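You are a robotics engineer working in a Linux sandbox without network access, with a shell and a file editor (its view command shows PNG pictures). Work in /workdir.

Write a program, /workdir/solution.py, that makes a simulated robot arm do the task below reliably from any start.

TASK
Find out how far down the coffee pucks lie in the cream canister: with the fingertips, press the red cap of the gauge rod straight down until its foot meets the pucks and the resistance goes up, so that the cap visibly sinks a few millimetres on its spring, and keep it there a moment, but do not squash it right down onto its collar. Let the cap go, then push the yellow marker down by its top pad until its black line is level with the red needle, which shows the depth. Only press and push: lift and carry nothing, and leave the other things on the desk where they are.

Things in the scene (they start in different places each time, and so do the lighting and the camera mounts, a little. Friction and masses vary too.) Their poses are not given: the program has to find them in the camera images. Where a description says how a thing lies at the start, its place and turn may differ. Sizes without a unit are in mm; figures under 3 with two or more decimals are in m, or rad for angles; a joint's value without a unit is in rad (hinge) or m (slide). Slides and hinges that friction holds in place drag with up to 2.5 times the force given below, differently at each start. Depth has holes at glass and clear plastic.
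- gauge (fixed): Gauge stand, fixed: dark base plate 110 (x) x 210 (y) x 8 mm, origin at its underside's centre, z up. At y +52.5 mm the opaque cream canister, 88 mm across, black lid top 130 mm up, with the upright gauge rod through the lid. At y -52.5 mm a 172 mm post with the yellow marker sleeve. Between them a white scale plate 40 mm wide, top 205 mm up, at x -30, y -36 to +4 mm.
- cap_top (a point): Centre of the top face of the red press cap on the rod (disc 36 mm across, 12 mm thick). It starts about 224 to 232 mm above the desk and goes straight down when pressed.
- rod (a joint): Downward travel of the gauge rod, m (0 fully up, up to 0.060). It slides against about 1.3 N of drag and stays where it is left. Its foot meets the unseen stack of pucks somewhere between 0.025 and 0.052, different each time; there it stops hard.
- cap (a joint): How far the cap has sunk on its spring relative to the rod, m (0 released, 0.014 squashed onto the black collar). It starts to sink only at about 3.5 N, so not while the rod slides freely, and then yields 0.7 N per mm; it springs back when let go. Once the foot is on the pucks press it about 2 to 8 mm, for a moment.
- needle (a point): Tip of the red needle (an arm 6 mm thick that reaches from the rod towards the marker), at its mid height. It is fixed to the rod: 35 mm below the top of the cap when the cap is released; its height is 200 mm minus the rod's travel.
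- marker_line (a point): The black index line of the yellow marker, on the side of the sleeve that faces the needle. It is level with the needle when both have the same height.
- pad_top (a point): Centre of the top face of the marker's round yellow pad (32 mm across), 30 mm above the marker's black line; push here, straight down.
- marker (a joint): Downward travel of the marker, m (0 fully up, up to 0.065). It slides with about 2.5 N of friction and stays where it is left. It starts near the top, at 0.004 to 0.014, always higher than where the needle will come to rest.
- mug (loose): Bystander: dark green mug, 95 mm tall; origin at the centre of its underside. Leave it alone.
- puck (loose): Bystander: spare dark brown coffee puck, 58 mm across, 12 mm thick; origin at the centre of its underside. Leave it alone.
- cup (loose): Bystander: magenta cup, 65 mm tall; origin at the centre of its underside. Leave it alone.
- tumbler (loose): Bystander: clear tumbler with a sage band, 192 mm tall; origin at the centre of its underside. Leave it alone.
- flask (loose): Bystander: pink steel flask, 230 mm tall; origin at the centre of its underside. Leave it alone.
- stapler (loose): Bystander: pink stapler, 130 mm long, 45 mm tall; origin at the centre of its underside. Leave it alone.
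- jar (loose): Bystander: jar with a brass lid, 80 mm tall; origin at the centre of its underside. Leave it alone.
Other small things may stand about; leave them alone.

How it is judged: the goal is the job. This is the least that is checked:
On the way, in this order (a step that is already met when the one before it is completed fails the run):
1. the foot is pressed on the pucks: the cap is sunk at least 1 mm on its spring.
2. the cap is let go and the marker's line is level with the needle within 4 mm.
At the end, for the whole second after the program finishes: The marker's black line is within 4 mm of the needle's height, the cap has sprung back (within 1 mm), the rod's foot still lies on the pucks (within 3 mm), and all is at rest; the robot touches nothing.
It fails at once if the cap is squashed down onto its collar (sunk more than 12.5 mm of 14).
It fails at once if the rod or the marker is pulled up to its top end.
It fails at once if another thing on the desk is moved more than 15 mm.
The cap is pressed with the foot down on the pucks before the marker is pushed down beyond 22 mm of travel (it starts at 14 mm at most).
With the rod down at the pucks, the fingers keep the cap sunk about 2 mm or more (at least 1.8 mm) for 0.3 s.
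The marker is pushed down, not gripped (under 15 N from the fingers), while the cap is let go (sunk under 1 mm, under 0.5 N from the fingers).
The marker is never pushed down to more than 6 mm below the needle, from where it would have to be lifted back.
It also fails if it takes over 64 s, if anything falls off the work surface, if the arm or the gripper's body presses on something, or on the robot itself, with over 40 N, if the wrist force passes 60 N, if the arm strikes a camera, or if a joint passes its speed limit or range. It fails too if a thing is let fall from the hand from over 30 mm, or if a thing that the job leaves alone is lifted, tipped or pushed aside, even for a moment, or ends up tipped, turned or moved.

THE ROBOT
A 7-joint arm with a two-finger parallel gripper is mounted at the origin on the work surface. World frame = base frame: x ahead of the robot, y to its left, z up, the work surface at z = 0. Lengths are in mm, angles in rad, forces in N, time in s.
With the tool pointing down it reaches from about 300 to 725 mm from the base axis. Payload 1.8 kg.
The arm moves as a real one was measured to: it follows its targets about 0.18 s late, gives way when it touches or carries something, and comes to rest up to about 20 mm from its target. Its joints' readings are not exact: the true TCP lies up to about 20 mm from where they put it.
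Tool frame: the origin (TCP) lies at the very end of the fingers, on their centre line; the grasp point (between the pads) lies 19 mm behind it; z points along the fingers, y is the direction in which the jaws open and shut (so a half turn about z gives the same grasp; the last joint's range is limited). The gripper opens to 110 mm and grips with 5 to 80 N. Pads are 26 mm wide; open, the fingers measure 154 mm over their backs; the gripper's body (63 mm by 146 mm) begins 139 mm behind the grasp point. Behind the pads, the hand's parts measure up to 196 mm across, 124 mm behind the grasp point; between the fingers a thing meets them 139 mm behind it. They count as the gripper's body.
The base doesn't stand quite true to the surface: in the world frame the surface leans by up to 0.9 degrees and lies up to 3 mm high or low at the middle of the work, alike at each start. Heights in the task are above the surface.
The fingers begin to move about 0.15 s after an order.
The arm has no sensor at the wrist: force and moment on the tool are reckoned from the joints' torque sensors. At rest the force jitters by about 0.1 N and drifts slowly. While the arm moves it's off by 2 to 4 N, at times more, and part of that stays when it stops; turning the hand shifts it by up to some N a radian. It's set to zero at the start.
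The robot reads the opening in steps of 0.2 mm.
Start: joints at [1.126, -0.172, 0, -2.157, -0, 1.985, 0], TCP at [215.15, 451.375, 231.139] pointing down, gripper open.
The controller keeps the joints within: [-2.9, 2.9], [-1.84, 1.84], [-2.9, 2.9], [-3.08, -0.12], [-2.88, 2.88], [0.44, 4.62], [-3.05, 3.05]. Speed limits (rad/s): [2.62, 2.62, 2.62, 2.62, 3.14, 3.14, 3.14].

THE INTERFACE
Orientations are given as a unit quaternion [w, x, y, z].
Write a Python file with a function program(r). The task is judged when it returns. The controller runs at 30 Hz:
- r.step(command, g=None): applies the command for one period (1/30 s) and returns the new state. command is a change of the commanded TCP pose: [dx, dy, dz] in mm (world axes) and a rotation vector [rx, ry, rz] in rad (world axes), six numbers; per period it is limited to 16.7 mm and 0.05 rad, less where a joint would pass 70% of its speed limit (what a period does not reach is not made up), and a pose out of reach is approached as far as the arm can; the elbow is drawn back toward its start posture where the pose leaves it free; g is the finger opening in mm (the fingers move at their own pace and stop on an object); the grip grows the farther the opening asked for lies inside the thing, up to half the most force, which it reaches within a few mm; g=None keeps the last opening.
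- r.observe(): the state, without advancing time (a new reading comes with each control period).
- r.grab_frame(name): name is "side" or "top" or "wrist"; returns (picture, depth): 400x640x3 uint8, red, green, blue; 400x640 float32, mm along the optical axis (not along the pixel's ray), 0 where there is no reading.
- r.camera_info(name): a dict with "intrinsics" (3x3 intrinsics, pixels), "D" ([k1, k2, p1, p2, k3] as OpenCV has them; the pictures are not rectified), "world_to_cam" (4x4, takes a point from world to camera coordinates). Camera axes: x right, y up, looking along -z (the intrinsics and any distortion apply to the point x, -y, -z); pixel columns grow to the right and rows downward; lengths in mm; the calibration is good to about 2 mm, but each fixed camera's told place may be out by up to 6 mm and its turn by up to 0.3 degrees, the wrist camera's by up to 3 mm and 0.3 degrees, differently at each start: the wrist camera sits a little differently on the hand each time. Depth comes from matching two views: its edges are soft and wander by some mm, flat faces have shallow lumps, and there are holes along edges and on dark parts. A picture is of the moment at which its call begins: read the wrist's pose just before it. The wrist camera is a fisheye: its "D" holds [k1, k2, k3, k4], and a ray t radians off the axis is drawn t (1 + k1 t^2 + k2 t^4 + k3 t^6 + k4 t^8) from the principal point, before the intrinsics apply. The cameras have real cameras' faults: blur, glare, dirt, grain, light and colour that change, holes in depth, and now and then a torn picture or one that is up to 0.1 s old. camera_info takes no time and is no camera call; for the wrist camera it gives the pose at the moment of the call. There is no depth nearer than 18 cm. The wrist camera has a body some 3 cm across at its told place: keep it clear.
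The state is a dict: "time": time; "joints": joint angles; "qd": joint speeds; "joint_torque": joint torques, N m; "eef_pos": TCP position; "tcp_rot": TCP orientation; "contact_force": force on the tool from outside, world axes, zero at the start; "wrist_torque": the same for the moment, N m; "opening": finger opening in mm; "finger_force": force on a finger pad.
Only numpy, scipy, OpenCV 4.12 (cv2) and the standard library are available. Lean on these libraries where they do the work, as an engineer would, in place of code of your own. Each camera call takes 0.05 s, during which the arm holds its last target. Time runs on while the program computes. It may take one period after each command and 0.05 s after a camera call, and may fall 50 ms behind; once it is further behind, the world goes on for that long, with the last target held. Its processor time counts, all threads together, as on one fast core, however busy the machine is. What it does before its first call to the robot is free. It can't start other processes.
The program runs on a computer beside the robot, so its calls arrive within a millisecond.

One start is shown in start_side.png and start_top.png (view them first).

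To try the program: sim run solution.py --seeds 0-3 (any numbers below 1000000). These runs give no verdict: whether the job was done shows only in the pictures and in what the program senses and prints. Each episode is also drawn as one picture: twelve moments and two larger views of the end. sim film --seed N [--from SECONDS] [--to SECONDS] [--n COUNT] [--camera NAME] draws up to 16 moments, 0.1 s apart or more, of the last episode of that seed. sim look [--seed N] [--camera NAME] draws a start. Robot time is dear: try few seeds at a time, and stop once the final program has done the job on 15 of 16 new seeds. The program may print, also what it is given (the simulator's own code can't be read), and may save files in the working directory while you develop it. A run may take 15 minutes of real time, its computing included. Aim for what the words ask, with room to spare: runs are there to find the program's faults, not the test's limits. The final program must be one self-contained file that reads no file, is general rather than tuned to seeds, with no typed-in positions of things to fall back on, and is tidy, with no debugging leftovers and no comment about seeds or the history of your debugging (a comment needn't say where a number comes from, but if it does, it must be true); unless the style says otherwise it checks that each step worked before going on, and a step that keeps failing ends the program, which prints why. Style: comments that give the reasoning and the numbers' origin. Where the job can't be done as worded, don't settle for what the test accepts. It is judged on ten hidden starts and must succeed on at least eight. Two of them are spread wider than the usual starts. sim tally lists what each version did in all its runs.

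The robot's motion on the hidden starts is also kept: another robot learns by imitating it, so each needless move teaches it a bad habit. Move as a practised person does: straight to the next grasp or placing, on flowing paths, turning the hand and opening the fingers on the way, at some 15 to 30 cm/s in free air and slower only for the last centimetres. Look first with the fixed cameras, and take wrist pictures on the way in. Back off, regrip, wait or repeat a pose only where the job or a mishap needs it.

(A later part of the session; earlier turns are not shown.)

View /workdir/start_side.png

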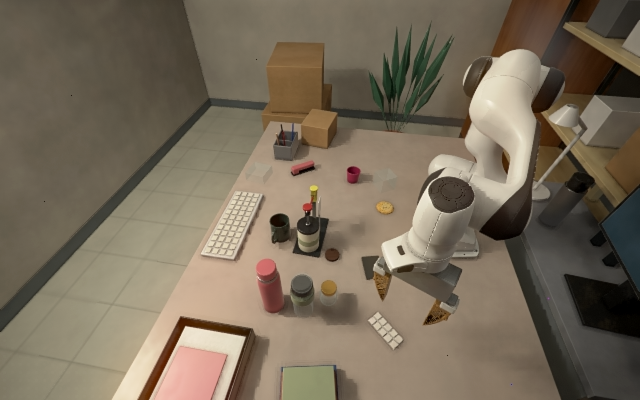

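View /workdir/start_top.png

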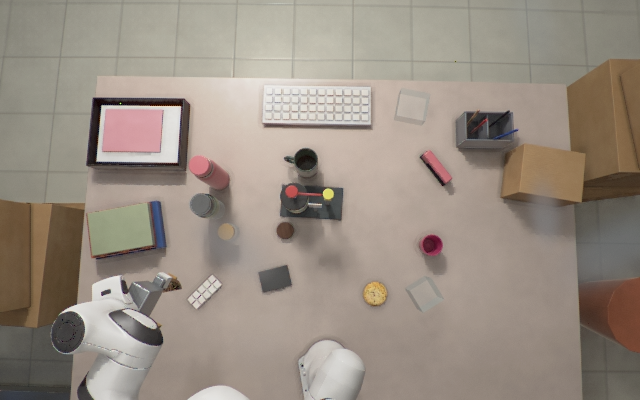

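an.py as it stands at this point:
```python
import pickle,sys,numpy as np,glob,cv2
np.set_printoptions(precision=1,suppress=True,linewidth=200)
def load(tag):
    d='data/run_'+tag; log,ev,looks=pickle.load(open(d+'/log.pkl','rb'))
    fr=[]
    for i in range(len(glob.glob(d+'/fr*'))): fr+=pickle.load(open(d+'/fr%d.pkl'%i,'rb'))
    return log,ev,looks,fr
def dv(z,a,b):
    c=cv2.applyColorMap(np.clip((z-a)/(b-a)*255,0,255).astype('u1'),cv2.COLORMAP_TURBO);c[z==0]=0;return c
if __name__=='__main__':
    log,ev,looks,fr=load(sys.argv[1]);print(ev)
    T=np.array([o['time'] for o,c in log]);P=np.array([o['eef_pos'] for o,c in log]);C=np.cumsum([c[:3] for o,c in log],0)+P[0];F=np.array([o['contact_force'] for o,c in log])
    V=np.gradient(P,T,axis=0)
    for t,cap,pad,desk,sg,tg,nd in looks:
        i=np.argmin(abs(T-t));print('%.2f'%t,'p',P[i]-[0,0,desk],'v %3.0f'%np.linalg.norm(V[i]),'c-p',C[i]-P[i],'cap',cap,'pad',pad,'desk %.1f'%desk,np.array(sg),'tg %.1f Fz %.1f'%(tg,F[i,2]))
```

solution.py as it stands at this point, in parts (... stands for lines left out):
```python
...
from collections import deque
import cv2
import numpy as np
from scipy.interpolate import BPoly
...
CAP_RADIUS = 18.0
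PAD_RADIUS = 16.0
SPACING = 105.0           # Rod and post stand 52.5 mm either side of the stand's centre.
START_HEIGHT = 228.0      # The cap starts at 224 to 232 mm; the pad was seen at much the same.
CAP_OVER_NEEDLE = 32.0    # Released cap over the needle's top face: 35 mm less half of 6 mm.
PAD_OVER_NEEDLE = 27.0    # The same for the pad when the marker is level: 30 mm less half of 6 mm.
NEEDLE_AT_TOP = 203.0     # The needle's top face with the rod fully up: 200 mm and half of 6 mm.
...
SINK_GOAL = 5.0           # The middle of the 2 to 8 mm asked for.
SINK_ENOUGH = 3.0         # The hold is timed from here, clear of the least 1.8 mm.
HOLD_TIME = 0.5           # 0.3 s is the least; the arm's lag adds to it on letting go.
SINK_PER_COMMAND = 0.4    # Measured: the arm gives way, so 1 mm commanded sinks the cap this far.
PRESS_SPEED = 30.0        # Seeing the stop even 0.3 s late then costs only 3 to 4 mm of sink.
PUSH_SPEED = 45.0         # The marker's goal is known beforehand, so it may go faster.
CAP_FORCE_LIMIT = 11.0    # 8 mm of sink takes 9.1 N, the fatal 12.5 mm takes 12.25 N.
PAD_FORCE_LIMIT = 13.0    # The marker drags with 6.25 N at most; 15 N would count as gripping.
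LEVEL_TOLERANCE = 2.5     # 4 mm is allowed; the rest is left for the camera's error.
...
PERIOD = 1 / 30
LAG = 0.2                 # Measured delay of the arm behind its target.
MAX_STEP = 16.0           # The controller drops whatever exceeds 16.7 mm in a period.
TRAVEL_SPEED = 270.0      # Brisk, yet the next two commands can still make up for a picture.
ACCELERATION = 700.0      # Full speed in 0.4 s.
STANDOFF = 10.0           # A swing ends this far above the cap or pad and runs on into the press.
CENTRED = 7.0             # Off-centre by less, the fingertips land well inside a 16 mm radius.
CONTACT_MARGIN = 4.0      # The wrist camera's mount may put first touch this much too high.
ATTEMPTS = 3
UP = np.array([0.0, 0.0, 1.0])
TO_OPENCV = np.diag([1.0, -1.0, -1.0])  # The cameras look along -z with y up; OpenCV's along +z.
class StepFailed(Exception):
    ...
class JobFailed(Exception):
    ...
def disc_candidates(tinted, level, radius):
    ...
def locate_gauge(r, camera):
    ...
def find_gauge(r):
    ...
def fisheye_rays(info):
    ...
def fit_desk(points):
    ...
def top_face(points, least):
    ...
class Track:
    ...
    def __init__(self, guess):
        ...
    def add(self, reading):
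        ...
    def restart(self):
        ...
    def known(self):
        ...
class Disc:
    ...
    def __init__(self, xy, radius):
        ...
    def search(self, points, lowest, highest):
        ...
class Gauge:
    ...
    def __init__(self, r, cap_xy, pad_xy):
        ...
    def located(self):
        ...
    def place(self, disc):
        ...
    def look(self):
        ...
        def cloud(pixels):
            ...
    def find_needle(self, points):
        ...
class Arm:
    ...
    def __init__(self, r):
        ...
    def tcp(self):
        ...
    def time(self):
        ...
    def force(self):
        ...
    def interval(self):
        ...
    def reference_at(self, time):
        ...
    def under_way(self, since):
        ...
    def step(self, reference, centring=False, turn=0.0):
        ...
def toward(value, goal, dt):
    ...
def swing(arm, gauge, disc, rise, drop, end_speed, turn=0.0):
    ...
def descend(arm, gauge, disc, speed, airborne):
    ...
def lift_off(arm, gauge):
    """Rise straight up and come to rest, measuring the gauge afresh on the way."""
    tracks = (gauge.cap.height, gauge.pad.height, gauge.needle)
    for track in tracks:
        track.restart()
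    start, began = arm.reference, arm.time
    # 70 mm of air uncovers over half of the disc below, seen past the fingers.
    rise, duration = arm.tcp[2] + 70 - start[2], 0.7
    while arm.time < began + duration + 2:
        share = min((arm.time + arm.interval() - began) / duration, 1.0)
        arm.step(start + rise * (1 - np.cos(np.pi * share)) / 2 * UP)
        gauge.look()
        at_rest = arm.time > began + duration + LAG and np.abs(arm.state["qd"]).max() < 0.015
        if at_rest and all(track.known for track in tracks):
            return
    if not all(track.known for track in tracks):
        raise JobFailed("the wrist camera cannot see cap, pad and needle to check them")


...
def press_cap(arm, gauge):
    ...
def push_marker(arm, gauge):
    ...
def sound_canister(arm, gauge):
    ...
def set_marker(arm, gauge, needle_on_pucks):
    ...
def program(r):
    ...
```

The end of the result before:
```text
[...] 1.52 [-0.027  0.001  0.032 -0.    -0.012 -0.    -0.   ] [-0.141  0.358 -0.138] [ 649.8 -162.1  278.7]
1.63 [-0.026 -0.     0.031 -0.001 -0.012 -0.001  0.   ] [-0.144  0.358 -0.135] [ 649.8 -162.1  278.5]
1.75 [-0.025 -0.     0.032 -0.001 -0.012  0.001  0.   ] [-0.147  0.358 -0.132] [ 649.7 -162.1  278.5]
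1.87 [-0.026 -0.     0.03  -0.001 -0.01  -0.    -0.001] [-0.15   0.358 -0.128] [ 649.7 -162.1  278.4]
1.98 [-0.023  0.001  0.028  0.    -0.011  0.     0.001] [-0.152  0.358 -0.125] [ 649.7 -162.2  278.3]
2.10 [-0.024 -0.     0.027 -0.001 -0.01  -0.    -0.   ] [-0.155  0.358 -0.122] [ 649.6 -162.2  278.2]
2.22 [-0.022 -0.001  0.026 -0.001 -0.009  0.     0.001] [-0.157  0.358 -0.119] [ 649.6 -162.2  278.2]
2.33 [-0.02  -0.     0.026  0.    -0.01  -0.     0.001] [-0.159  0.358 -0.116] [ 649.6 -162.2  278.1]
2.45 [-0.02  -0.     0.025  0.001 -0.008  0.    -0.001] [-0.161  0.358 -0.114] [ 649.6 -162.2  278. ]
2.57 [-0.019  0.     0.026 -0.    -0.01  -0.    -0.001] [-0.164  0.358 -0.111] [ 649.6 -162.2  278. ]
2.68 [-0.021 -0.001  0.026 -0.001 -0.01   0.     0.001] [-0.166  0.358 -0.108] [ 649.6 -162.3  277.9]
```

```bash
cd /workdir; python3 - <<'E'
s=open('solution.py').read()
def rep(a,b,n=1):
    global s
    assert s.count(a)==n,(a,s.count(a))
    s=s.replace(a,b)
rep('''        at_rest = arm.time > began + duration + LAG and np.abs(arm.state["qd"]).max() < 0.015
''','''        at_rest = arm.time > began + duration + 2 * LAG  # The lag, and as long again to settle.
''')
rep('''    if not all(track.known for track in tracks):
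        raise JobFailed("the wrist camera cannot see cap, pad and needle to check them")''','''    raise JobFailed("the wrist camera cannot see the cap, the pad and the needle to check them")''')
open('solution.py','w').write(s)
E
cat > inj.py <<'E'

_pc,_pm,_de,_fg=press_cap,push_marker,descend,find_gauge
cnt={'c':0,'m':0}
def find_gauge(r): return locate_gauge(r,'side')
def descend(arm,gauge,disc,speed,airborne):
    if disc is gauge.cap and cnt['c']==0 and gauge.sighting[2]<gauge.touch_gap.value-2 and gauge.touch_gap.readings: cnt['c']=1; raise StepFailed('injected')
    if disc is gauge.pad and cnt['m']==0 and arm.tcp[2]-gauge.desk.value-gauge.needle.value-gauge.touch_gap.value+5<7: cnt['m']=1; raise StepFailed('injected')
    _de(arm,gauge,disc,speed,airborne)
E
cat solution.py inj.py wrap.py > dev.py; sim run dev.py --seeds 10-11; cat solution.py
```

```text
seed 10: ran (16.32 s, 0.14 s of it while the program computed)
  peaks (forces smoothed over 0.04 s; joint_speed as a share of its limit): {'wrist_N': 6.79, 'joint_speed': 0.18}
  printed:
    Pressing the cap, attempt 1: injected.
    The foot is on the pucks: cap held sunk 5.0 mm.
    Pushing the marker, attempt 1: injected.
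    The marker is still 3.3 mm above the needle.
    The marker's line is +0.5 mm from the needle.
    Done: the pucks stop the rod after 34 mm of travel.
    log 008890 t 14.9 [('swing', 0.1), ('press', 3.1), ('lift_', 4.8), ('swing', 5.9), ('press', 6.6), ('swing', 8.2), ('push_', 9.3), ('lift_', 10.3), ('swing', 11.5), ('push_', 12.2), ('lift_', 13.7)]
seed 11: ran (13.85 s, 0.07 s of it while the program computed)
  peaks (forces smoothed over 0.04 s; joint_speed as a share of its limit): {'wrist_N': 6.74, 'joint_speed': 0.25}
  printed:
    Pressing the cap, attempt 1: injected.
    The foot is on the pucks: cap held sunk 4.7 mm.
    Pushing the marker, attempt 1: injected.
    The marker's line is +0.9 mm from the needle.
    Done: the pucks stop the rod after 50 mm of travel.
    log 010338 t 12.5 [('swing', 0.1), ('press', 2.8), ('lift_', 5.2), ('swing', 6.3), ('press', 7.1), ('swing', 8.7), ('push_', 9.8), ('lift_', 11.3)]
seed 10 drawn, picture: /workdir/pics/film_28_10.png
seed 11 drawn, picture: /workdir/pics/film_28_11.png
2 run
"""Sound the coffee canister with its gauge rod, then set the marker to the needle.

The overhead camera finds the red cap and the yellow pad. The hand swings over with its fingers
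shut, presses the cap, hops to the pad, pushes that down and lifts off.

The joint readings may be 20 mm out and the force reading 2 to 4 N, too coarse for a job that is
a matter of millimetres. So the wrist camera measures every height against the desk in the same
picture, which makes those errors drop out, and force is only a backstop.

Units are mm, s, N and rad. A "height" is above the desk; a "z" is in the arm's own readings.
"""
from collections import deque

import cv2
import numpy as np
from scipy.interpolate import BPoly

cv2.setNumThreads(1)  # All threads' time is charged to the program, so more of them gain nothing.

# The gauge, from the task's description.
CAP_RADIUS = 18.0
PAD_RADIUS = 16.0
SPACING = 105.0           # Rod and post stand 52.5 mm either side of the stand's centre.
START_HEIGHT = 228.0      # The cap starts at 224 to 232 mm; the pad was seen at much the same.
CAP_OVER_NEEDLE = 32.0    # Released cap over the needle's top face: 35 mm less half of 6 mm.
PAD_OVER_NEEDLE = 27.0    # The same for the pad when the marker is level: 30 mm less half of 6 mm.
NEEDLE_AT_TOP = 203.0     # The needle's top face with the rod fully up: 200 mm and half of 6 mm.

# Pressing and pushing.
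SINK_GOAL = 5.0           # The middle of the 2 to 8 mm asked for.
SINK_ENOUGH = 3.0         # The hold is timed from here, clear of the least 1.8 mm.
HOLD_TIME = 0.5           # 0.3 s is the least; the arm's lag adds to it on letting go.
SINK_PER_COMMAND = 0.4    # Measured: the arm gives way, so 1 mm commanded sinks the cap this far.
PRESS_SPEED = 30.0        # Seeing the stop even 0.3 s late then costs only 3 to 4 mm of sink.
PUSH_SPEED = 45.0         # The marker's goal is known beforehand, so it may go faster.
CAP_FORCE_LIMIT = 11.0    # 8 mm of sink takes 9.1 N, the fatal 12.5 mm takes 12.25 N.
PAD_FORCE_LIMIT = 13.0    # The marker drags with 6.25 N at most; 15 N would count as gripping.
LEVEL_TOLERANCE = 2.5     # 4 mm is allowed; the rest is left for the camera's error.

# Moving.
PERIOD = 1 / 30
LAG = 0.2                 # Measured delay of the arm behind its target.
MAX_STEP = 16.0           # The controller drops whatever exceeds 16.7 mm in a period.
TRAVEL_SPEED = 270.0      # Brisk, yet the next two commands can still make up for a picture.
ACCELERATION = 700.0      # Full speed in 0.4 s.
STANDOFF = 10.0           # A swing ends this far above the cap or pad and runs on into the press.
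CENTRED = 7.0             # Off-centre by less, the fingertips land well inside a 16 mm radius.
CONTACT_MARGIN = 4.0      # The wrist camera's mount may put first touch this much too high.
ATTEMPTS = 3

UP = np.array([0.0, 0.0, 1.0])
TO_OPENCV = np.diag([1.0, -1.0, -1.0])  # The cameras look along -z with y up; OpenCV's along +z.


class StepFailed(Exception):
    """A step did not work, but may on another attempt."""


class JobFailed(Exception):
    """The job cannot be finished."""


# ------------------------------------------------------------------ the fixed cameras

def disc_candidates(tinted, level, radius):
    """The best few (score, pixel) for a free-standing disc; 1 is a perfect score.

    The ring round the disc must have neither its height nor its colour: that rules out the pink
    flask, whose lid is as high as the cap but wider.
    """
    reach = int(radius) + 5
    distance = np.hypot(*np.mgrid[-reach:reach + 1, -reach:reach + 1])
    disc = (distance <= radius - 0.5).astype(np.float32)
    ring = ((distance >= radius + 1.5) & (distance <= radius + 3.5)).astype(np.float32)
    score = (cv2.filter2D(tinted, -1, disc / disc.sum())
             - cv2.filter2D(np.maximum(level, tinted), -1, ring / ring.sum()))
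    found = []
    for _ in range(5):
        _, best, _, pixel = cv2.minMaxLoc(score)
        found.append((best, np.array(pixel)))
        cv2.circle(score, pixel, reach, -1.0, -1)
    return found


def locate_gauge(r, camera):
    """Rough (x, y) of the cap and of the pad from one fixed camera, or None."""
    info = r.camera_info(camera)
    picture, depth = r.grab_frame(camera)

    # Redraw the view as a map of the arm's reach at the cap's height, where both discs are
    # round and of known size. A cell is about what an overhead pixel covers there.
    cell, corner, size = 3.0, np.array([200.0, -600.0]), (200, 400)
    map_to_world = np.array([[cell, 0, corner[0]], [0, cell, corner[1]],
                             [0, 0, START_HEIGHT], [0, 0, 1]])
    map_to_cam = TO_OPENCV @ info["world_to_cam"][:3] @ map_to_world
    u, v = cv2.initUndistortRectifyMap(info["intrinsics"], info["D"], np.linalg.inv(map_to_cam),
                                       np.eye(3), size, cv2.CV_32FC1)
    colour = cv2.remap(picture, u, v, cv2.INTER_LINEAR).astype(np.float32)
    colour = np.maximum(colour - float(np.percentile(picture[::4, ::4], 0.5)), 0)  # Less any haze.
    depth = cv2.remap(depth, u, v, cv2.INTER_NEAREST)
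    rows, columns = np.indices(depth.shape)
    map_depth = map_to_cam[2, 0] * columns + map_to_cam[2, 1] * rows + map_to_cam[2, 2]
    camera_z = np.linalg.inv(info["world_to_cam"])[2, 3]
    above_map = (camera_z - START_HEIGHT) * (1 - depth / map_depth)
    # 22 mm covers the discs' own spread, the desk's lean and the camera's error.
    level = (depth > 0) & (np.abs(above_map) < 22)
    # A hole in the depth counts for less, but does not rule a disc out.
    plausible = (level + 0.6 * (depth == 0)).astype(np.float32)

    # The desk, nearly grey, gives the light's tint. With that taken out, colour as a share of
    # brightness holds up: even washed out by glare the cap measured about 0.2 and the pad 0.1.
    on_desk = (depth > 0) & (np.abs(above_map + START_HEIGHT) < 20)
    if not on_desk.any():
        return None
    tint = np.median(colour[on_desk], axis=0) + 1
    red, green, blue = cv2.split(colour * (tint.mean() / tint))
    brightness = red + green + blue + 15
    redness = np.clip((red - green - np.abs(green - blue)) / brightness / 0.18, 0, 1)
    yellowness = np.clip((green - blue) / brightness / 0.10, 0, 1)
    level = level.astype(np.float32)
    caps = disc_candidates(redness * plausible, level, CAP_RADIUS / cell)
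    pads = disc_candidates(yellowness * plausible, level, PAD_RADIUS / cell)
    pairs = [(cap_score * pad_score, cap, pad) for cap_score, cap in caps for pad_score, pad in pads
             if min(cap_score, pad_score) > 0.25
             and abs(cell * np.linalg.norm(cap - pad) - SPACING) < 15]
    if not pairs:
        return None
    _, cap, pad = max(pairs, key=lambda pair: pair[0])
    return corner + cell * cap, corner + cell * pad


def find_gauge(r):
    """Look from above; the slanting side view is the reserve against glare."""
    for camera in ("top", "top", "side") * ATTEMPTS:
        found = locate_gauge(r, camera)
        if found is not None:
            return found
    raise JobFailed("the fixed cameras show no red cap with a yellow pad beside it")


# ------------------------------------------------------------------ the wrist camera

def fisheye_rays(info):
    """For each pixel, the point in camera axes that lies at a depth of 1 mm."""
    k = info["intrinsics"]
    rows, columns = np.indices((400, 640))
    x, y = (columns - k[0, 2]) / k[0, 0], (rows - k[1, 2]) / k[1, 1]
    drawn = np.hypot(x, y)
    # The lens is radial, so undistorting one radius and interpolating serves all the pixels.
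    radii = np.linspace(1e-3, drawn.max(), 200)
    samples = np.column_stack([radii, np.zeros_like(radii)])[None]
    stretch = cv2.fisheye.undistortPoints(samples, np.eye(3), info["D"])[0, :, 0] / radii
    stretch = np.interp(drawn, radii, stretch)
    return np.dstack([x * stretch, -y * stretch, -np.ones_like(x)]).astype(np.float32)


def fit_desk(points):
    """(a, b, c) of the desk's plane z = a x + b y + c, or None if too little of it shows."""
    points = points[np.abs(points[:, 2]) < 50]
    if len(points) < 500:
        return None
    terms = np.column_stack([points[:, :2], np.ones(len(points))])
    plane = np.array([0.0, 0.0, np.median(points[:, 2])])
    # The band narrows to under three times the depth's noise of 0.9 mm, which sheds flat things
    # such as the gauge's 8 mm base plate.
    for band in (12.0, 6.0, 4.0, 2.5, 2.5):
        inside = np.abs(points[:, 2] - terms @ plane) < band
        plane = np.linalg.lstsq(terms[inside], points[inside, 2], rcond=None)[0]
    return plane if inside.mean() > 0.4 else None


def top_face(points, least):
    """Those of the (x, y, height) points that make up the highest flat face, or None."""
    if len(points) < least:
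        return None
    # Skipping the very highest points passes over stray readings; 2 mm is twice the noise.
    height = np.sort(points[:, 2])[-least // 2]
    for _ in range(3):
        face = points[np.abs(points[:, 2] - height) < 2.0]
        height = np.median(face[:, 2])
    return face if len(face) >= least else None


class Track:
    """A measured quantity: the median of its last five readings, which discards the odd late or
    torn picture, or the first guess until there is a reading."""

    def __init__(self, guess):
        self.value = guess
        self.readings = deque(maxlen=5)

    def add(self, reading):
        self.readings.append(reading)
        self.value = np.median(self.readings, axis=0)

    def restart(self):
        self.readings.clear()

    @property
    def known(self):
        return len(self.readings) >= 3


class Disc:
    """The round top face of the cap or the pad."""

    def __init__(self, xy, radius):
        self.radius = radius
        self.xy = Track(np.array(xy, float))
        self.height = Track(START_HEIGHT)

    def search(self, points, lowest, highest):
        """Measure the disc in a picture's points, if it shows below `highest`.

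        Once its place is sure, a mere part of it gives its height, if that is above `lowest`.
        """
        # The window allows for 30 mm between the fixed camera's idea of the place and the arm's,
        # and still ends short of the other disc.
        near = np.linalg.norm(points[:, :2] - self.xy.value, axis=1) < self.radius + 32
        face = top_face(points[near], least=150)
        if face is None:
            return
        height = np.median(face[:, 2])
        spread = np.linalg.norm(face[:, :2] - np.median(face[:, :2], axis=0), axis=1)
        face = face[spread < 1.6 * self.radius]
        if len(face) < 100 or height > highest:
            return
        # Unlike a centroid, the enclosing circle is not drawn aside by holes or a hidden edge,
        # so long as more than half the disc shows: its points' standard deviation is then over
        # 0.26 of the radius in every direction.
        centre, radius = cv2.minEnclosingCircle(face[:, :2].astype(np.float32))
        narrowest = np.sqrt(np.linalg.eigvalsh(np.cov(face[:, :2].T))[0])
        is_round = -1.5 < radius - self.radius < 4.0 and narrowest > 0.3 * self.radius
        if is_round:
            self.xy.add(centre)
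        if is_round or (self.xy.known and height > lowest):
            self.height.add(height)


class Gauge:
    """What the wrist camera has seen of the gauge."""

    def __init__(self, r, cap_xy, pad_xy):
        self.r = r
        self.rays = fisheye_rays(r.camera_info("wrist"))
        self.cap = Disc(cap_xy, CAP_RADIUS)
        self.pad = Disc(pad_xy, PAD_RADIUS)
        self.desk = Track(0.0)              # z of the desk under the hand.
        self.needle = Track(NEEDLE_AT_TOP)  # Height of the needle's top face.
        self.sighting = None                # Latest (time, needle's height, TCP's height over it).
        self.last_look = -np.inf
        # The TCP's height over the needle while it rests on the unsunk cap. Learning it while
        # the rod slides takes out the 3 mm by which the camera may sit wrongly on the hand.
        self.touch_gap = Track(CAP_OVER_NEEDLE)

    @property
    def located(self):
        return self.cap.xy.known and self.pad.xy.known

    def place(self, disc):
        """A disc's centre in the arm's own readings."""
        return np.append(disc.xy.value, disc.height.value + self.desk.value)

    def look(self):
        """Take and measure a picture, at most every other period so that the arm keeps moving."""
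        state, info = self.r.observe(), self.r.camera_info("wrist")
        if state["time"] - self.last_look < 0.11:
            return
        self.last_look = state["time"]
        _, depth = self.r.grab_frame("wrist")
        to_world = np.linalg.inv(info["world_to_cam"])
        turn, origin = to_world[:3, :3], to_world[:3, 3]

        def cloud(pixels):
            return (self.rays[pixels] * depth[pixels][:, None]) @ turn.T + origin

        sparse = np.zeros(depth.shape, bool)
        sparse[::7, ::7] = True
        plane = fit_desk(cloud(sparse & (depth > 0)))
        if plane is None:
            return
        tcp = state["eef_pos"]
        desk_z = plane @ [tcp[0], tcp[1], 1.0]
        self.desk.add(desk_z)

        # Keep what stands above the canister's 130 mm lid, less the robot's own fingers.
        z = depth * (self.rays @ turn[2].astype(np.float32)) + origin[2]
        points = cloud((depth > 0) & (z > desk_z + 130))
        points[:, 2] -= points[:, :2] @ plane[:2] + plane[2]
        tips = tcp - desk_z * UP
        fingers = ((np.linalg.norm(points[:, :2] - tips[:2], axis=1) < 45)
                   & (points[:, 2] > tips[2] - 6))
        points = points[~fingers & (points[:, 2] > 140) & (points[:, 2] < 250)]

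        # Either disc stands over 20 mm above the needle, so what is lower is some other part.
        # With the fingertips under 20 mm above it, a disc is hidden or too near for the camera.
        lowest = self.needle.value + 15
        for disc in (self.cap, self.pad):
            disc.search(points, lowest, tips[2] - 20)
        needle = self.find_needle(points)
        if needle is not None:
            self.needle.add(needle)
            self.sighting = (state["time"], needle, tips[2] - needle)

    def find_needle(self, points):
        """Height of the needle's top face, from the stretch that is clear of both discs."""
        if not self.located:
            return None
        along = self.pad.xy.value - self.cap.xy.value
        along = along / np.linalg.norm(along)
        offset = points[:, :2] - self.cap.xy.value
        # The strip is 12 mm to either side: the scale plate stands 30 mm off the line.
        strip = ((np.abs(offset @ along - SPACING / 2) < SPACING / 2 - CAP_RADIUS - 7)
                 & (np.abs(offset @ [-along[1], along[0]]) < 12)
                 & (points[:, 2] < NEEDLE_AT_TOP + 3))
        face = top_face(points[strip], least=50)
        return None if face is None else np.median(face[:, 2])


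# ------------------------------------------------------------------ the arm

class Arm:
    """Leads the TCP along a reference, trimming off the distance by which it rests aside."""

    def __init__(self, r):
        self.r = r
        self.state = r.observe()
        self.reference = self.tcp.copy()
        self.commanded = self.tcp.copy()
        self.trim = np.zeros(3)
        self.trail = deque([(self.time, *self.reference)], maxlen=30)
        self.forces = deque([0.0], maxlen=5)

    @property
    def tcp(self):
        return self.state["eef_pos"]

    @property
    def time(self):
        return self.state["time"]

    @property
    def force(self):
        """Upward force on the fingers, with the spikes of the moving joints filtered out."""
        return np.median(self.forces)

    def interval(self):
        """The time that the next command must cover: a period, plus any spent on a picture."""
        return min(self.r.observe()["time"] - self.time + PERIOD, 0.1)

    def reference_at(self, time):
        trail = np.array(self.trail)
        return np.array([np.interp(time, trail[:, 0], trail[:, axis]) for axis in (1, 2, 3)])

    def under_way(self, since):
        """Descent commanded too late to have shown by the given time."""
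        return self.reference_at(since - LAG)[2] - self.reference[2]

    def step(self, reference, centring=False, turn=0.0):
        """Command one period, fingers shut.

        Centring trims the sideways error; a contact would hold that and wind the trim up. Height
        needs no trim, as every descent ends by what the camera sees.
        """
        if centring:
            error = self.reference_at(self.time - LAG) - self.tcp
            # A gain of 2 per second is about the most that stays well damped with the arm's lag.
            self.trim[:2] += 2.0 * self.interval() * error[:2]
            self.trim = np.clip(self.trim, -25, 25)  # The arm rests at most about 20 mm aside.
        move = reference + self.trim - self.commanded
        move *= MAX_STEP / max(np.linalg.norm(move), MAX_STEP)
        self.state = self.r.step([*move, 0.0, 0.0, turn], 0.0)
        self.commanded += move
        self.reference = np.array(reference)
        self.trail.append((self.time, *reference))
        self.forces.append(self.state["contact_force"][2])


def toward(value, goal, dt):
    """Ease a value towards a goal that jumps with each new picture."""
    move = (goal - value) * min(dt / 0.15, 1.0)
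    return value + move * (100 * dt / max(np.linalg.norm(move), 100 * dt))  # At most 100 mm/s.


def swing(arm, gauge, disc, rise, drop, end_speed, turn=0.0):
    """Arc up and over to just above a disc, arriving straight down at end_speed.

    The path is a Bezier curve whose inner control points lie `rise` above its start and `drop`
    above its end. Pictures taken on the way in bend its end onto the disc.
    """
    start, end = arm.reference, gauge.place(disc) + STANDOFF * UP
    controls = np.array([start, start + rise * UP, end + drop * UP, end + 0.6 * drop * UP, end])
    path = BPoly(controls[:, None], [0, 1])(np.linspace(0, 1, 200))
    lengths = np.append(0, np.cumsum(np.linalg.norm(np.diff(path, axis=0), axis=1)))
    total = lengths[-1]
    done = speed = turned = 0.0
    shift = np.zeros(3)
    deadline = arm.time + total / 100 + 3
    while done < total:
        if arm.time > deadline:
            raise JobFailed("the wrist camera does not find the gauge where it was expected")
        dt = arm.interval()
        left = total - done
        # Braking in proportion to the distance left lets the arm catch up before it arrives.
        limit = min(TRAVEL_SPEED, end_speed + 2.6 * left)
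        if not gauge.located or gauge.sighting is None:
            # Stay high until the wrist camera has confirmed the place: lower down the fingers
            # hide the cap, and the arm's readings alone could be 20 mm out.
            limit = min(limit, 2.6 * max(left - 45, 0))
        speed = min(limit, speed + ACCELERATION * dt)
        done = min(done + speed * dt, total)
        shift = toward(shift, gauge.place(disc) + STANDOFF * UP - end, dt)
        point = np.array([np.interp(done, lengths, axis) for axis in path.T]) + shift
        # The hand has finished turning at 85% of the way, before it comes down.
        wanted = turn * (1 - np.cos(np.pi * min(done / (0.85 * total), 1.0))) / 2
        twist = np.clip(wanted - turned, -0.045, 0.045)  # The controller's limit is 0.05.
        turned += twist
        # At speed the arm trails by a further 10 mm or so that it makes up by itself on braking;
        # trimming that off would carry it past the disc.
        arm.step(point, centring=left < 15, turn=twist)
        if left < 220:
            gauge.look()


def descend(arm, gauge, disc, speed, airborne):
    """One period straight down; while airborne, centring on the disc comes first."""
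    dt = arm.interval()
    point = arm.reference.copy()
    if airborne:
        point[:2] = toward(point[:2], disc.xy.value, dt)
        off_centre = np.linalg.norm(arm.tcp[:2] - disc.xy.value)
        speed *= np.clip((CENTRED + 2 - off_centre) / 2, 0, 1)
    point[2] -= speed * dt
    arm.step(point, centring=airborne)
    gauge.look()


def lift_off(arm, gauge):
    """Rise straight up and come to rest, measuring the gauge afresh on the way."""
    tracks = (gauge.cap.height, gauge.pad.height, gauge.needle)
    for track in tracks:
        track.restart()
    start, began = arm.reference, arm.time
    # 70 mm of air uncovers over half of the disc below, seen past the fingers.
    rise, duration = arm.tcp[2] + 70 - start[2], 0.7
    while arm.time < began + duration + 2:
        share = min((arm.time + arm.interval() - began) / duration, 1.0)
        arm.step(start + rise * (1 - np.cos(np.pi * share)) / 2 * UP)
        gauge.look()
        at_rest = arm.time > began + duration + 2 * LAG  # The lag, and as long again to settle.
        if at_rest and all(track.known for track in tracks):
            return
    raise JobFailed("the wrist camera cannot see the cap, the pad and the needle to check them")


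# ------------------------------------------------------------------ the job

def press_cap(arm, gauge):
    """Slide the rod onto the pucks and hold the cap sunk. Returns the needle's height there.

    While the rod slides, the needle keeps its distance below the fingertips. Once the foot is on
    the pucks the needle stays behind, and the distance shrinks by just what the cap has sunk.
    """
    cap_z = gauge.place(gauge.cap)[2]
    free_force = arm.force
    seen_at, needle, gap = gauge.sighting
    sliding, held_since = False, None
    deadline = arm.time + 10
    while arm.time < deadline:
        if gauge.sighting[0] > seen_at:
            # The needle's height repeats to about 0.2 mm, so 0.7 mm is a real move. A picture
            # between two moves was taken with the rod sliding and hence the cap unsunk.
            was_sliding, sliding = sliding, needle - gauge.sighting[1] > 0.7
            if was_sliding and sliding:
                gauge.touch_gap.add(gap)
            seen_at, needle, gap = gauge.sighting
        sink = gauge.touch_gap.value - gap
        if not gauge.touch_gap.readings:
            # Until the rod has slid, a few mm of seeming sink are only the camera's mount.
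            if sink > CONTACT_MARGIN + 3:
                raise StepFailed("the rod does not move with the fingers")
            sink = 0.0

        if sink > SINK_ENOUGH and not sliding:
            held_since = held_since or seen_at
            if seen_at - held_since >= HOLD_TIME:
                print(f"The foot is on the pucks: cap held sunk {sink:.1f} mm.")
                return needle
        else:
            held_since = None

        airborne = arm.tcp[2] > cap_z + CONTACT_MARGIN
        if airborne:
            free_force = arm.force
        overloaded = arm.force - free_force > CAP_FORCE_LIMIT
        if overloaded and sink < 1.0:
            raise StepFailed("the fingers meet resistance, but the cap does not sink")
        if overloaded or arm.time - seen_at > 0.3:
            speed = 0.0  # Never press on blind: 0.3 s is two pictures missed.
        elif sink > 1.0:
            expected = sink + SINK_PER_COMMAND * arm.under_way(seen_at)
            speed = np.clip(9.0 * (SINK_GOAL - expected), 0, PRESS_SPEED)
        else:
            speed = PRESS_SPEED
        descend(arm, gauge, gauge.cap, speed, airborne)
    raise StepFailed("the cap was not seen to sink")


def push_marker(arm, gauge):
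    """Push the pad down until the marker's line is level with the needle."""
    pad_z = gauge.place(gauge.pad)[2]
    free_force = arm.force
    deadline = arm.time + 8
    while arm.time < deadline:
        # Level means that the pad is 5 mm lower than the released cap, so the fingertips must
        # get 5 mm lower than where they would touch that.
        goal_z = (gauge.desk.value + gauge.needle.value + gauge.touch_gap.value
                  - (CAP_OVER_NEEDLE - PAD_OVER_NEEDLE))
        left = arm.tcp[2] - goal_z
        if left < 0.6:  # The hand creeps on about this far while it turns round.
            return
        airborne = arm.tcp[2] > pad_z + CONTACT_MARGIN
        if airborne:
            free_force = arm.force
        if arm.force - free_force > PAD_FORCE_LIMIT:
            raise StepFailed("the marker resists more than its friction should")
        # The marker cannot be brought back up, so brake by what is already under way.
        speed = np.clip(6.0 * (left - arm.under_way(arm.time)), 0, PUSH_SPEED)
        descend(arm, gauge, gauge.pad, speed, airborne)
    raise StepFailed("the marker did not get down to the needle")


def sound_canister(arm, gauge):
    """Swing to the cap and press it. Returns the needle's height with the foot on the pucks."""
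    # With the jaws along the line from cap to pad, the camera has a clear view of the needle and
    # the fingers are narrowest towards the scale plate. Of the two such turns take the one that
    # has the camera outwards from the base, as it starts.
    line = gauge.cap.xy.value - gauge.pad.xy.value
    outwards = np.arctan2(*gauge.cap.xy.value[::-1])
    yaw = outwards + (np.arctan2(line[1], line[0]) - outwards) % np.pi - np.pi / 2
    _, qx, qy, _ = arm.state["tcp_rot"]  # Pointing down, the quaternion holds half the yaw here.
    turn = (yaw - 2 * np.arctan2(qy, qx) + np.pi) % (2 * np.pi) - np.pi
    # This arc carries the fingertips some 60 mm or more over the 230 mm flask.
    swing(arm, gauge, gauge.cap, rise=150, drop=105, end_speed=PRESS_SPEED, turn=turn)
    for attempt in range(1, ATTEMPTS + 1):
        try:
            return press_cap(arm, gauge)
        except StepFailed as reason:
            print(f"Pressing the cap, attempt {attempt}: {reason}.")
        lift_off(arm, gauge)
        if attempt < ATTEMPTS:
            swing(arm, gauge, gauge.cap, rise=0, drop=20, end_speed=PRESS_SPEED)
    raise JobFailed("the cap could not be pressed")


def set_marker(arm, gauge, needle_on_pucks):
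    """Hop from the cap to the pad, push it level, lift off and check the whole gauge."""
    # The pad stands up to 55 mm above the pressed cap: climb past it before crossing over.
    rise, drop = gauge.place(gauge.pad)[2] + 65 - arm.reference[2], 40
    for attempt in range(1, ATTEMPTS + 1):
        swing(arm, gauge, gauge.pad, rise, drop, end_speed=PUSH_SPEED)
        try:
            push_marker(arm, gauge)
        except StepFailed as reason:
            print(f"Pushing the marker, attempt {attempt}: {reason}.")
        lift_off(arm, gauge)
        needle = gauge.needle.value
        too_high = gauge.pad.height.value - needle - PAD_OVER_NEEDLE
        if abs(needle - needle_on_pucks) > 3:
            raise JobFailed("the rod is no longer where it met the pucks")
        if gauge.cap.height.value - needle < CAP_OVER_NEEDLE - 2:
            raise JobFailed("the cap has not sprung back")
        if too_high < -4:
            raise JobFailed(f"the marker is {-too_high:.1f} mm too low and may not be lifted")
        if too_high < LEVEL_TOLERANCE:
            print(f"The marker's line is {too_high:+.1f} mm from the needle.")
            return
        print(f"The marker is still {too_high:.1f} mm above the needle.")
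        rise, drop = 0, 20
    raise JobFailed("the marker could not be set level with the needle")


def program(r):
    try:
        gauge = Gauge(r, *find_gauge(r))
        arm = Arm(r)
        needle = sound_canister(arm, gauge)
        set_marker(arm, gauge, needle)
        print(f"Done: the pucks stop the rod after {NEEDLE_AT_TOP - needle:.0f} mm of travel.")
    except JobFailed as reason:
        print(f"Stopped: {reason}.")
```

```bash
cd /workdir; cat > t6.py <<'E'
from an import *;import solution as S,os
class W:
    def observe(s):return s.f[1]
    def camera_info(s,n):return s.f[2]
    def grab_frame(s,n):return s.f[3]
for d in sorted(glob.glob('data/run_*')):
    log,ev,looks,fr=load(d[-6:]);r=W();r.f=fr[0];a=S.locate_gauge(r,fr[0][0]);r.f=fr[1];g=S.Gauge(r,*a);tp=[t for n,t in ev if n=='press_cap'][0]
    c='';p='';dz=[];miss=0
    for f in fr[1:]:
        r.f=f;x=[k.xy.readings[-1] if k.xy.readings else None for k in(g.cap,g.pad)];g.look();y=[k.xy.readings[-1] if k.xy.readings else None for k in(g.cap,g.pad)]
        if f[1]['time']<tp:c+='.#'[x[0] is not y[0]];p+='.#'[x[1] is not y[1]]
        else: dz.append(g.desk.readings[-1]);miss+=g.sighting[0]!=f[1]['time']
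    from scipy.ndimage import median_filter
    e=np.array(dz)-median_filter(dz,9,mode='nearest');print(d[-6:],c,p,'stale',(abs(e)>.7).sum(),'/',len(e),'needle missed',miss)
E
python3 t6.py
```

```text
001927 ##########. ..######### stale 2 / 69 needle missed 0
008890 .#########. ..########. stale 0 / 101 needle missed 0
009625 ##########.. ...######### stale 1 / 72 needle missed 0
010338 #########.. .########## stale 0 / 83 needle missed 0
014507 ..######.. .########. stale 2 / 51 needle missed 0
015169 ########. .######## stale 2 / 55 needle missed 0
015823 ########.. ...####### stale 0 / 62 needle missed 1
024703 ###########. ...########. stale 0 / 64 needle missed 0
031095 #########. ..#######. stale 0 / 59 needle missed 0
037016 ########.. ..#######. stale 0 / 79 needle missed 0
047778 #########. ..#######. stale 1 / 55 needle missed 0
050915 ########. .######## stale 0 / 67 needle missed 0
054860 ########... .#########. stale 1 / 70 needle missed 0
062928 .########.. .#########. stale 1 / 75 needle missed 0
```

```bash
cd /workdir; python3 - <<'E'
s=open('solution.py').read()
def rep(a,b,n=1):
    global s
    assert s.count(a)==n,(a,s.count(a))
    s=s.replace(a,b)
rep('''        if not gauge.located or gauge.sighting is None:
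            # Stay high until the wrist camera has confirmed the place: lower down the fingers
            # hide the cap, and the arm's readings alone could be 20 mm out.
            limit = min(limit, 2.6 * max(left - 45, 0))
''','''        if gauge.sighting is None:
            # The arm's readings alone could be 20 mm out, so stay high until the wrist camera has
            # confirmed the whole gauge. From some 60 mm down the fingers hide the cap's outline.
            keep_off = 30 if gauge.cap.xy.known else 70
            limit = min(limit, 2.6 * max(left - keep_off, 0))
''')
rep("        if left < 220:\n","        if left < 250:  # The gauge comes into the wrist camera's view about here.\n")
rep('''    # the fingers are narrowest towards the scale plate. Of the two such turns take the one that
    # has the camera outwards from the base, as it starts.''','''    # the fingers' wedge does not widen towards the scale plate. Of the two such turns take the
    # one that has the camera outwards from the base, as it starts.''')
rep('''    @property
    def located(self):
        return self.cap.xy.known and self.pad.xy.known

''','')
rep("if not self.located:","if not (self.cap.xy.known and self.pad.xy.known):")
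open('solution.py','w').write(s)
E
awk 'length>100{print FILENAME": "FNR}' solution.py; sim run solution.py --seeds 1000-1007 | grep -v printed
```

```text
seed 1000: ran (11.18 s)
  peaks (forces smoothed over 0.04 s; joint_speed as a share of its limit): {'wrist_N': 6.87, 'joint_speed': 0.18}
    The foot is on the pucks: cap held sunk 4.9 mm.
    The marker's line is -0.1 mm from the needle.
    Done: the pucks stop the rod after 44 mm of travel.
seed 1001: ran (11.13 s)
  peaks (forces smoothed over 0.04 s; joint_speed as a share of its limit): {'wrist_N': 7.56, 'joint_speed': 0.32}
    The foot is on the pucks: cap held sunk 5.5 mm.
    The marker's line is -0.5 mm from the needle.
    Done: the pucks stop the rod after 36 mm of travel.
seed 1002: ran (11.65 s)
  peaks (forces smoothed over 0.04 s; joint_speed as a share of its limit): {'wrist_N': 7.01, 'joint_speed': 0.2}
    The foot is on the pucks: cap held sunk 5.0 mm.
    The marker's line is +0.2 mm from the needle.
    Done: the pucks stop the rod after 47 mm of travel.
seed 1003: ran (10.92 s)
  peaks (forces smoothed over 0.04 s; joint_speed as a share of its limit): {'wrist_N': 6.77, 'joint_speed': 0.16}
    The foot is on the pucks: cap held sunk 4.8 mm.
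    The marker's line is -0.1 mm from the needle.
    Done: the pucks stop the rod after 44 mm of travel.
seed 1004: ran (11.7 s)
  peaks (forces smoothed over 0.04 s; joint_speed as a share of its limit): {'wrist_N': 6.75, 'joint_speed': 0.17}
    The foot is on the pucks: cap held sunk 4.8 mm.
    The marker's line is +0.2 mm from the needle.
    Done: the pucks stop the rod after 50 mm of travel.
seed 1005: ran (11.07 s)
  peaks (forces smoothed over 0.04 s; joint_speed as a share of its limit): {'wrist_N': 6.8, 'joint_speed': 0.18}
    The foot is on the pucks: cap held sunk 4.8 mm.
    The marker's line is +0.2 mm from the needle.
    Done: the pucks stop the rod after 48 mm of travel.
seed 1006: ran (10.67 s)
  peaks (forces smoothed over 0.04 s; joint_speed as a share of its limit): {'wrist_N': 6.92, 'joint_speed': 0.2}
    The foot is on the pucks: cap held sunk 4.9 mm.
    The marker's line is +0.9 mm from the needle.
    Done: the pucks stop the rod after 41 mm of travel.
seed 1007: ran (10.28 s)
  peaks (forces smoothed over 0.04 s; joint_speed as a share of its limit): {'wrist_N': 6.65, 'joint_speed': 0.26}
    The foot is on the pucks: cap held sunk 4.9 mm.
    The marker's line is +0.8 mm from the needle.
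    Done: the pucks stop the rod after 40 mm of travel.
seed 1000 drawn, picture: /workdir/pics/film_36_1000.png
seed 1001 drawn, picture: /workdir/pics/film_36_1001.png
seed 1002 drawn, picture: /workdir/pics/film_36_1002.png
seed 1003 drawn, picture: /workdir/pics/film_36_1003.png
seed 1004 drawn, picture: /workdir/pics/film_36_1004.png
seed 1005 drawn, picture: /workdir/pics/film_36_1005.png
seed 1006 drawn, picture: /workdir/pics/film_36_1006.png
seed 1007 drawn, picture: /workdir/pics/film_36_1007.png
8 run
```

```bash
cd /workdir; sim run solution.py --seeds 1008-1015 | grep -v -e printed -e drawn; sim tally; sim film --seed 1001 --from 2.6 --to 9.6 --n 12 --camera wrist
```

View /workdir/pics/film_36_1001.png

```text
seed 1008: ran (10.63 s)
  peaks (forces smoothed over 0.04 s; joint_speed as a share of its limit): {'wrist_N': 6.68, 'joint_speed': 0.17}
    The foot is on the pucks: cap held sunk 4.9 mm.
    The marker's line is +0.1 mm from the needle.
    Done: the pucks stop the rod after 41 mm of travel.
seed 1009: ran (11.13 s)
  peaks (forces smoothed over 0.04 s; joint_speed as a share of its limit): {'wrist_N': 7.01, 'joint_speed': 0.2}
    The foot is on the pucks: cap held sunk 5.0 mm.
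    The marker's line is -0.1 mm from the needle.
    Done: the pucks stop the rod after 37 mm of travel.
seed 1010: ran (10.38 s)
  peaks (forces smoothed over 0.04 s; joint_speed as a share of its limit): {'wrist_N': 6.75, 'joint_speed': 0.2}
    The foot is on the pucks: cap held sunk 4.8 mm.
    The marker's line is -0.2 mm from the needle.
    Done: the pucks stop the rod after 41 mm of travel.
seed 1011: ran (10.78 s)
  peaks (forces smoothed over 0.04 s; joint_speed as a share of its limit): {'wrist_N': 6.73, 'joint_speed': 0.26}
    The foot is on the pucks: cap held sunk 4.7 mm.
    The marker's line is +0.2 mm from the needle.
    Done: the pucks stop the rod after 41 mm of travel.
seed 1012: ran (10.57 s)
  peaks (forces smoothed over 0.04 s; joint_speed as a share of its limit): {'wrist_N': 6.6, 'joint_speed': 0.2}
    The foot is on the pucks: cap held sunk 4.8 mm.
    The marker's line is +0.1 mm from the needle.
    Done: the pucks stop the rod after 37 mm of travel.
seed 1013: ran (11.4 s)
  peaks (forces smoothed over 0.04 s; joint_speed as a share of its limit): {'wrist_N': 6.58, 'joint_speed': 0.21}
    The foot is on the pucks: cap held sunk 4.8 mm.
    The marker's line is +0.1 mm from the needle.
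    Done: the pucks stop the rod after 38 mm of travel.
seed 1014: ran (9.8 s)
  peaks (forces smoothed over 0.04 s; joint_speed as a share of its limit): {'wrist_N': 6.48, 'joint_speed': 0.18}
    The foot is on the pucks: cap held sunk 4.7 mm.
    The marker's line is +0.1 mm from the needle.
    Done: the pucks stop the rod after 29 mm of travel.
seed 1015: ran (10.9 s)
  peaks (forces smoothed over 0.04 s; joint_speed as a share of its limit): {'wrist_N': 6.81, 'joint_speed': 0.27}
    The foot is on the pucks: cap held sunk 4.8 mm.
    The marker's line is +0.2 mm from the needle.
    Done: the pucks stop the rod after 43 mm of travel.
8 run
version 1, cap.py: 1 runs, on seeds 0; peak wrist force 0 N, highest fall 0 mm, largest shift of a thing to be left alone 0 mm
version 2, cap.py: 11 runs, on seeds 1-11; peak wrist force 0 N, highest fall 0 mm, largest shift of a thing to be left alone 0 mm
version 3, exp1.py: 2 runs, on seeds 0-1; peak wrist force 8 N, highest fall 0 mm, largest shift of a thing to be left alone 0 mm
version 4, dev.py: 3 runs, on seeds 0-2; peak wrist force 7 N, highest fall 0 mm, largest shift of a thing to be left alone 0 mm
version 5, dev.py: 4 runs, on seeds 2-5; peak wrist force 7 N, highest fall 0 mm, largest shift of a thing to be left alone 0 mm
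version 6, dev.py: 5 runs, on seeds 5-9; peak wrist force 7 N, highest fall 0 mm, largest shift of a thing to be left alone 0 mm
version 7, dev.py: 2 runs, on seeds 10-11; peak wrist force 7 N, highest fall 0 mm, largest shift of a thing to be left alone 0 mm
version 8, solution.py as it stands: 16 runs, on seeds 1000-1015; peak wrist force 8 N, highest fall 0 mm, largest shift of a thing to be left alone 0 mm
picture: /workdir/pics/part_0_1001.png
```

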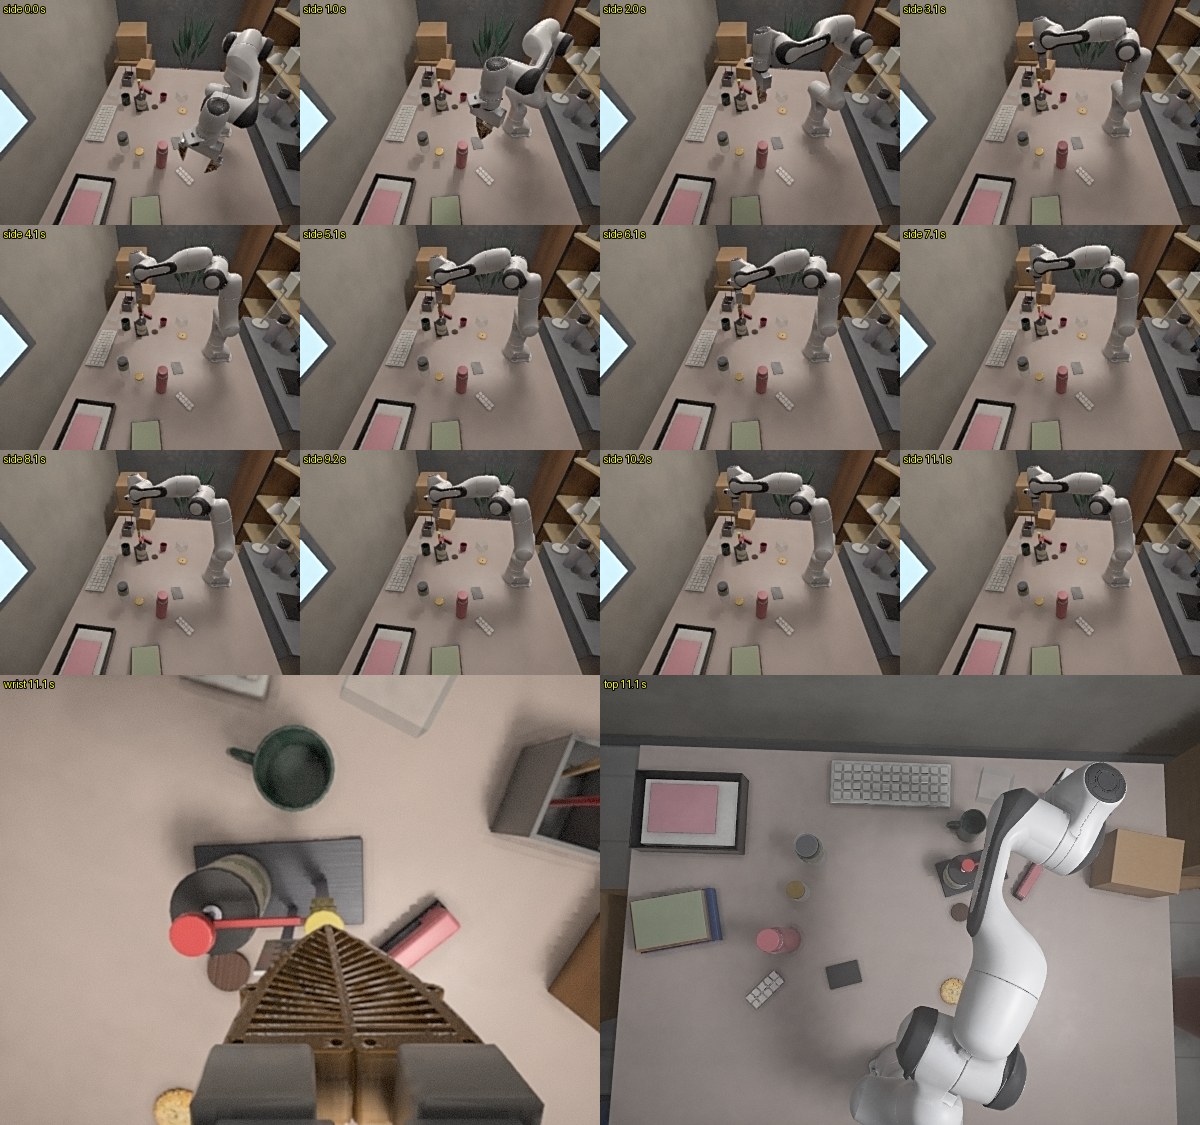

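View /workdir/pics/part_0_1001.png

```bash
cd /workdir; mkdir -p dev && mv an.py cap.py dev.py exp1.py fit.py inj.py per.py pl.py salv.py t*.py v.py v2.py wrap.py out.txt dev/; rm -rf data __pycache__; ls; grep -n -i -e seed -e 'open(' -e pickle solution.py; sim tally | tail -1
```

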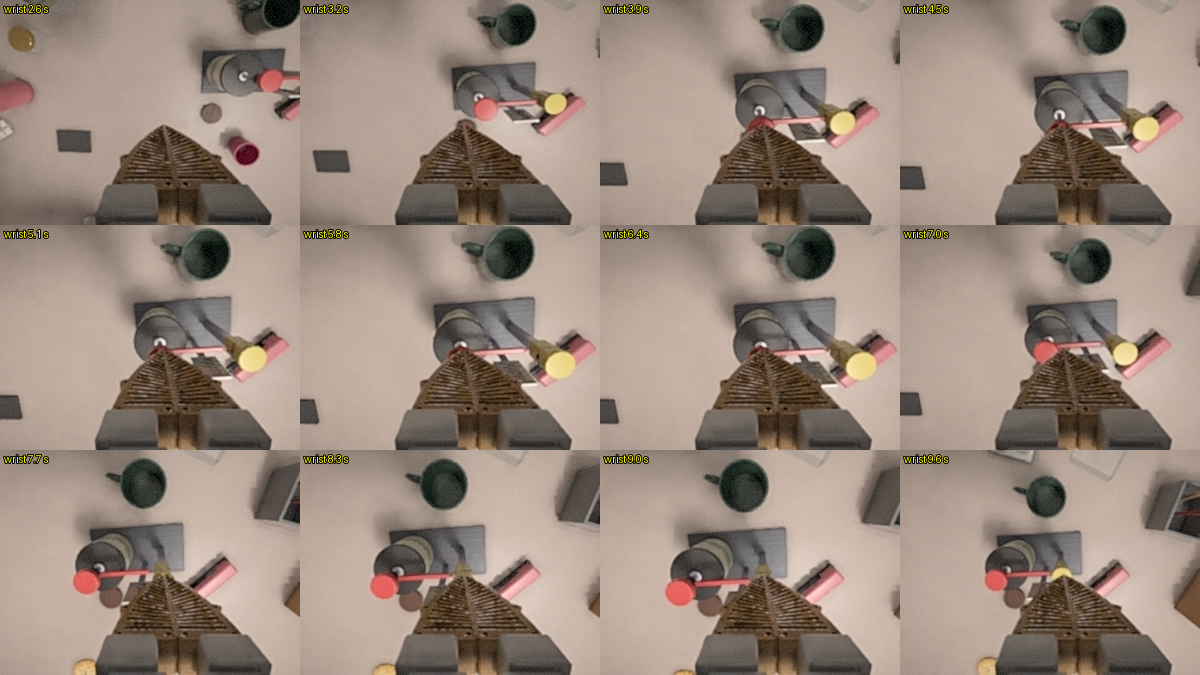

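```text
dev
pics
solution.py
start_side.png
start_top.png
version 8, solution.py as it stands: 16 runs, on seeds 1000-1015; peak wrist force 8 N, highest fall 0 mm, largest shift of a thing to be left alone 0 mm
```

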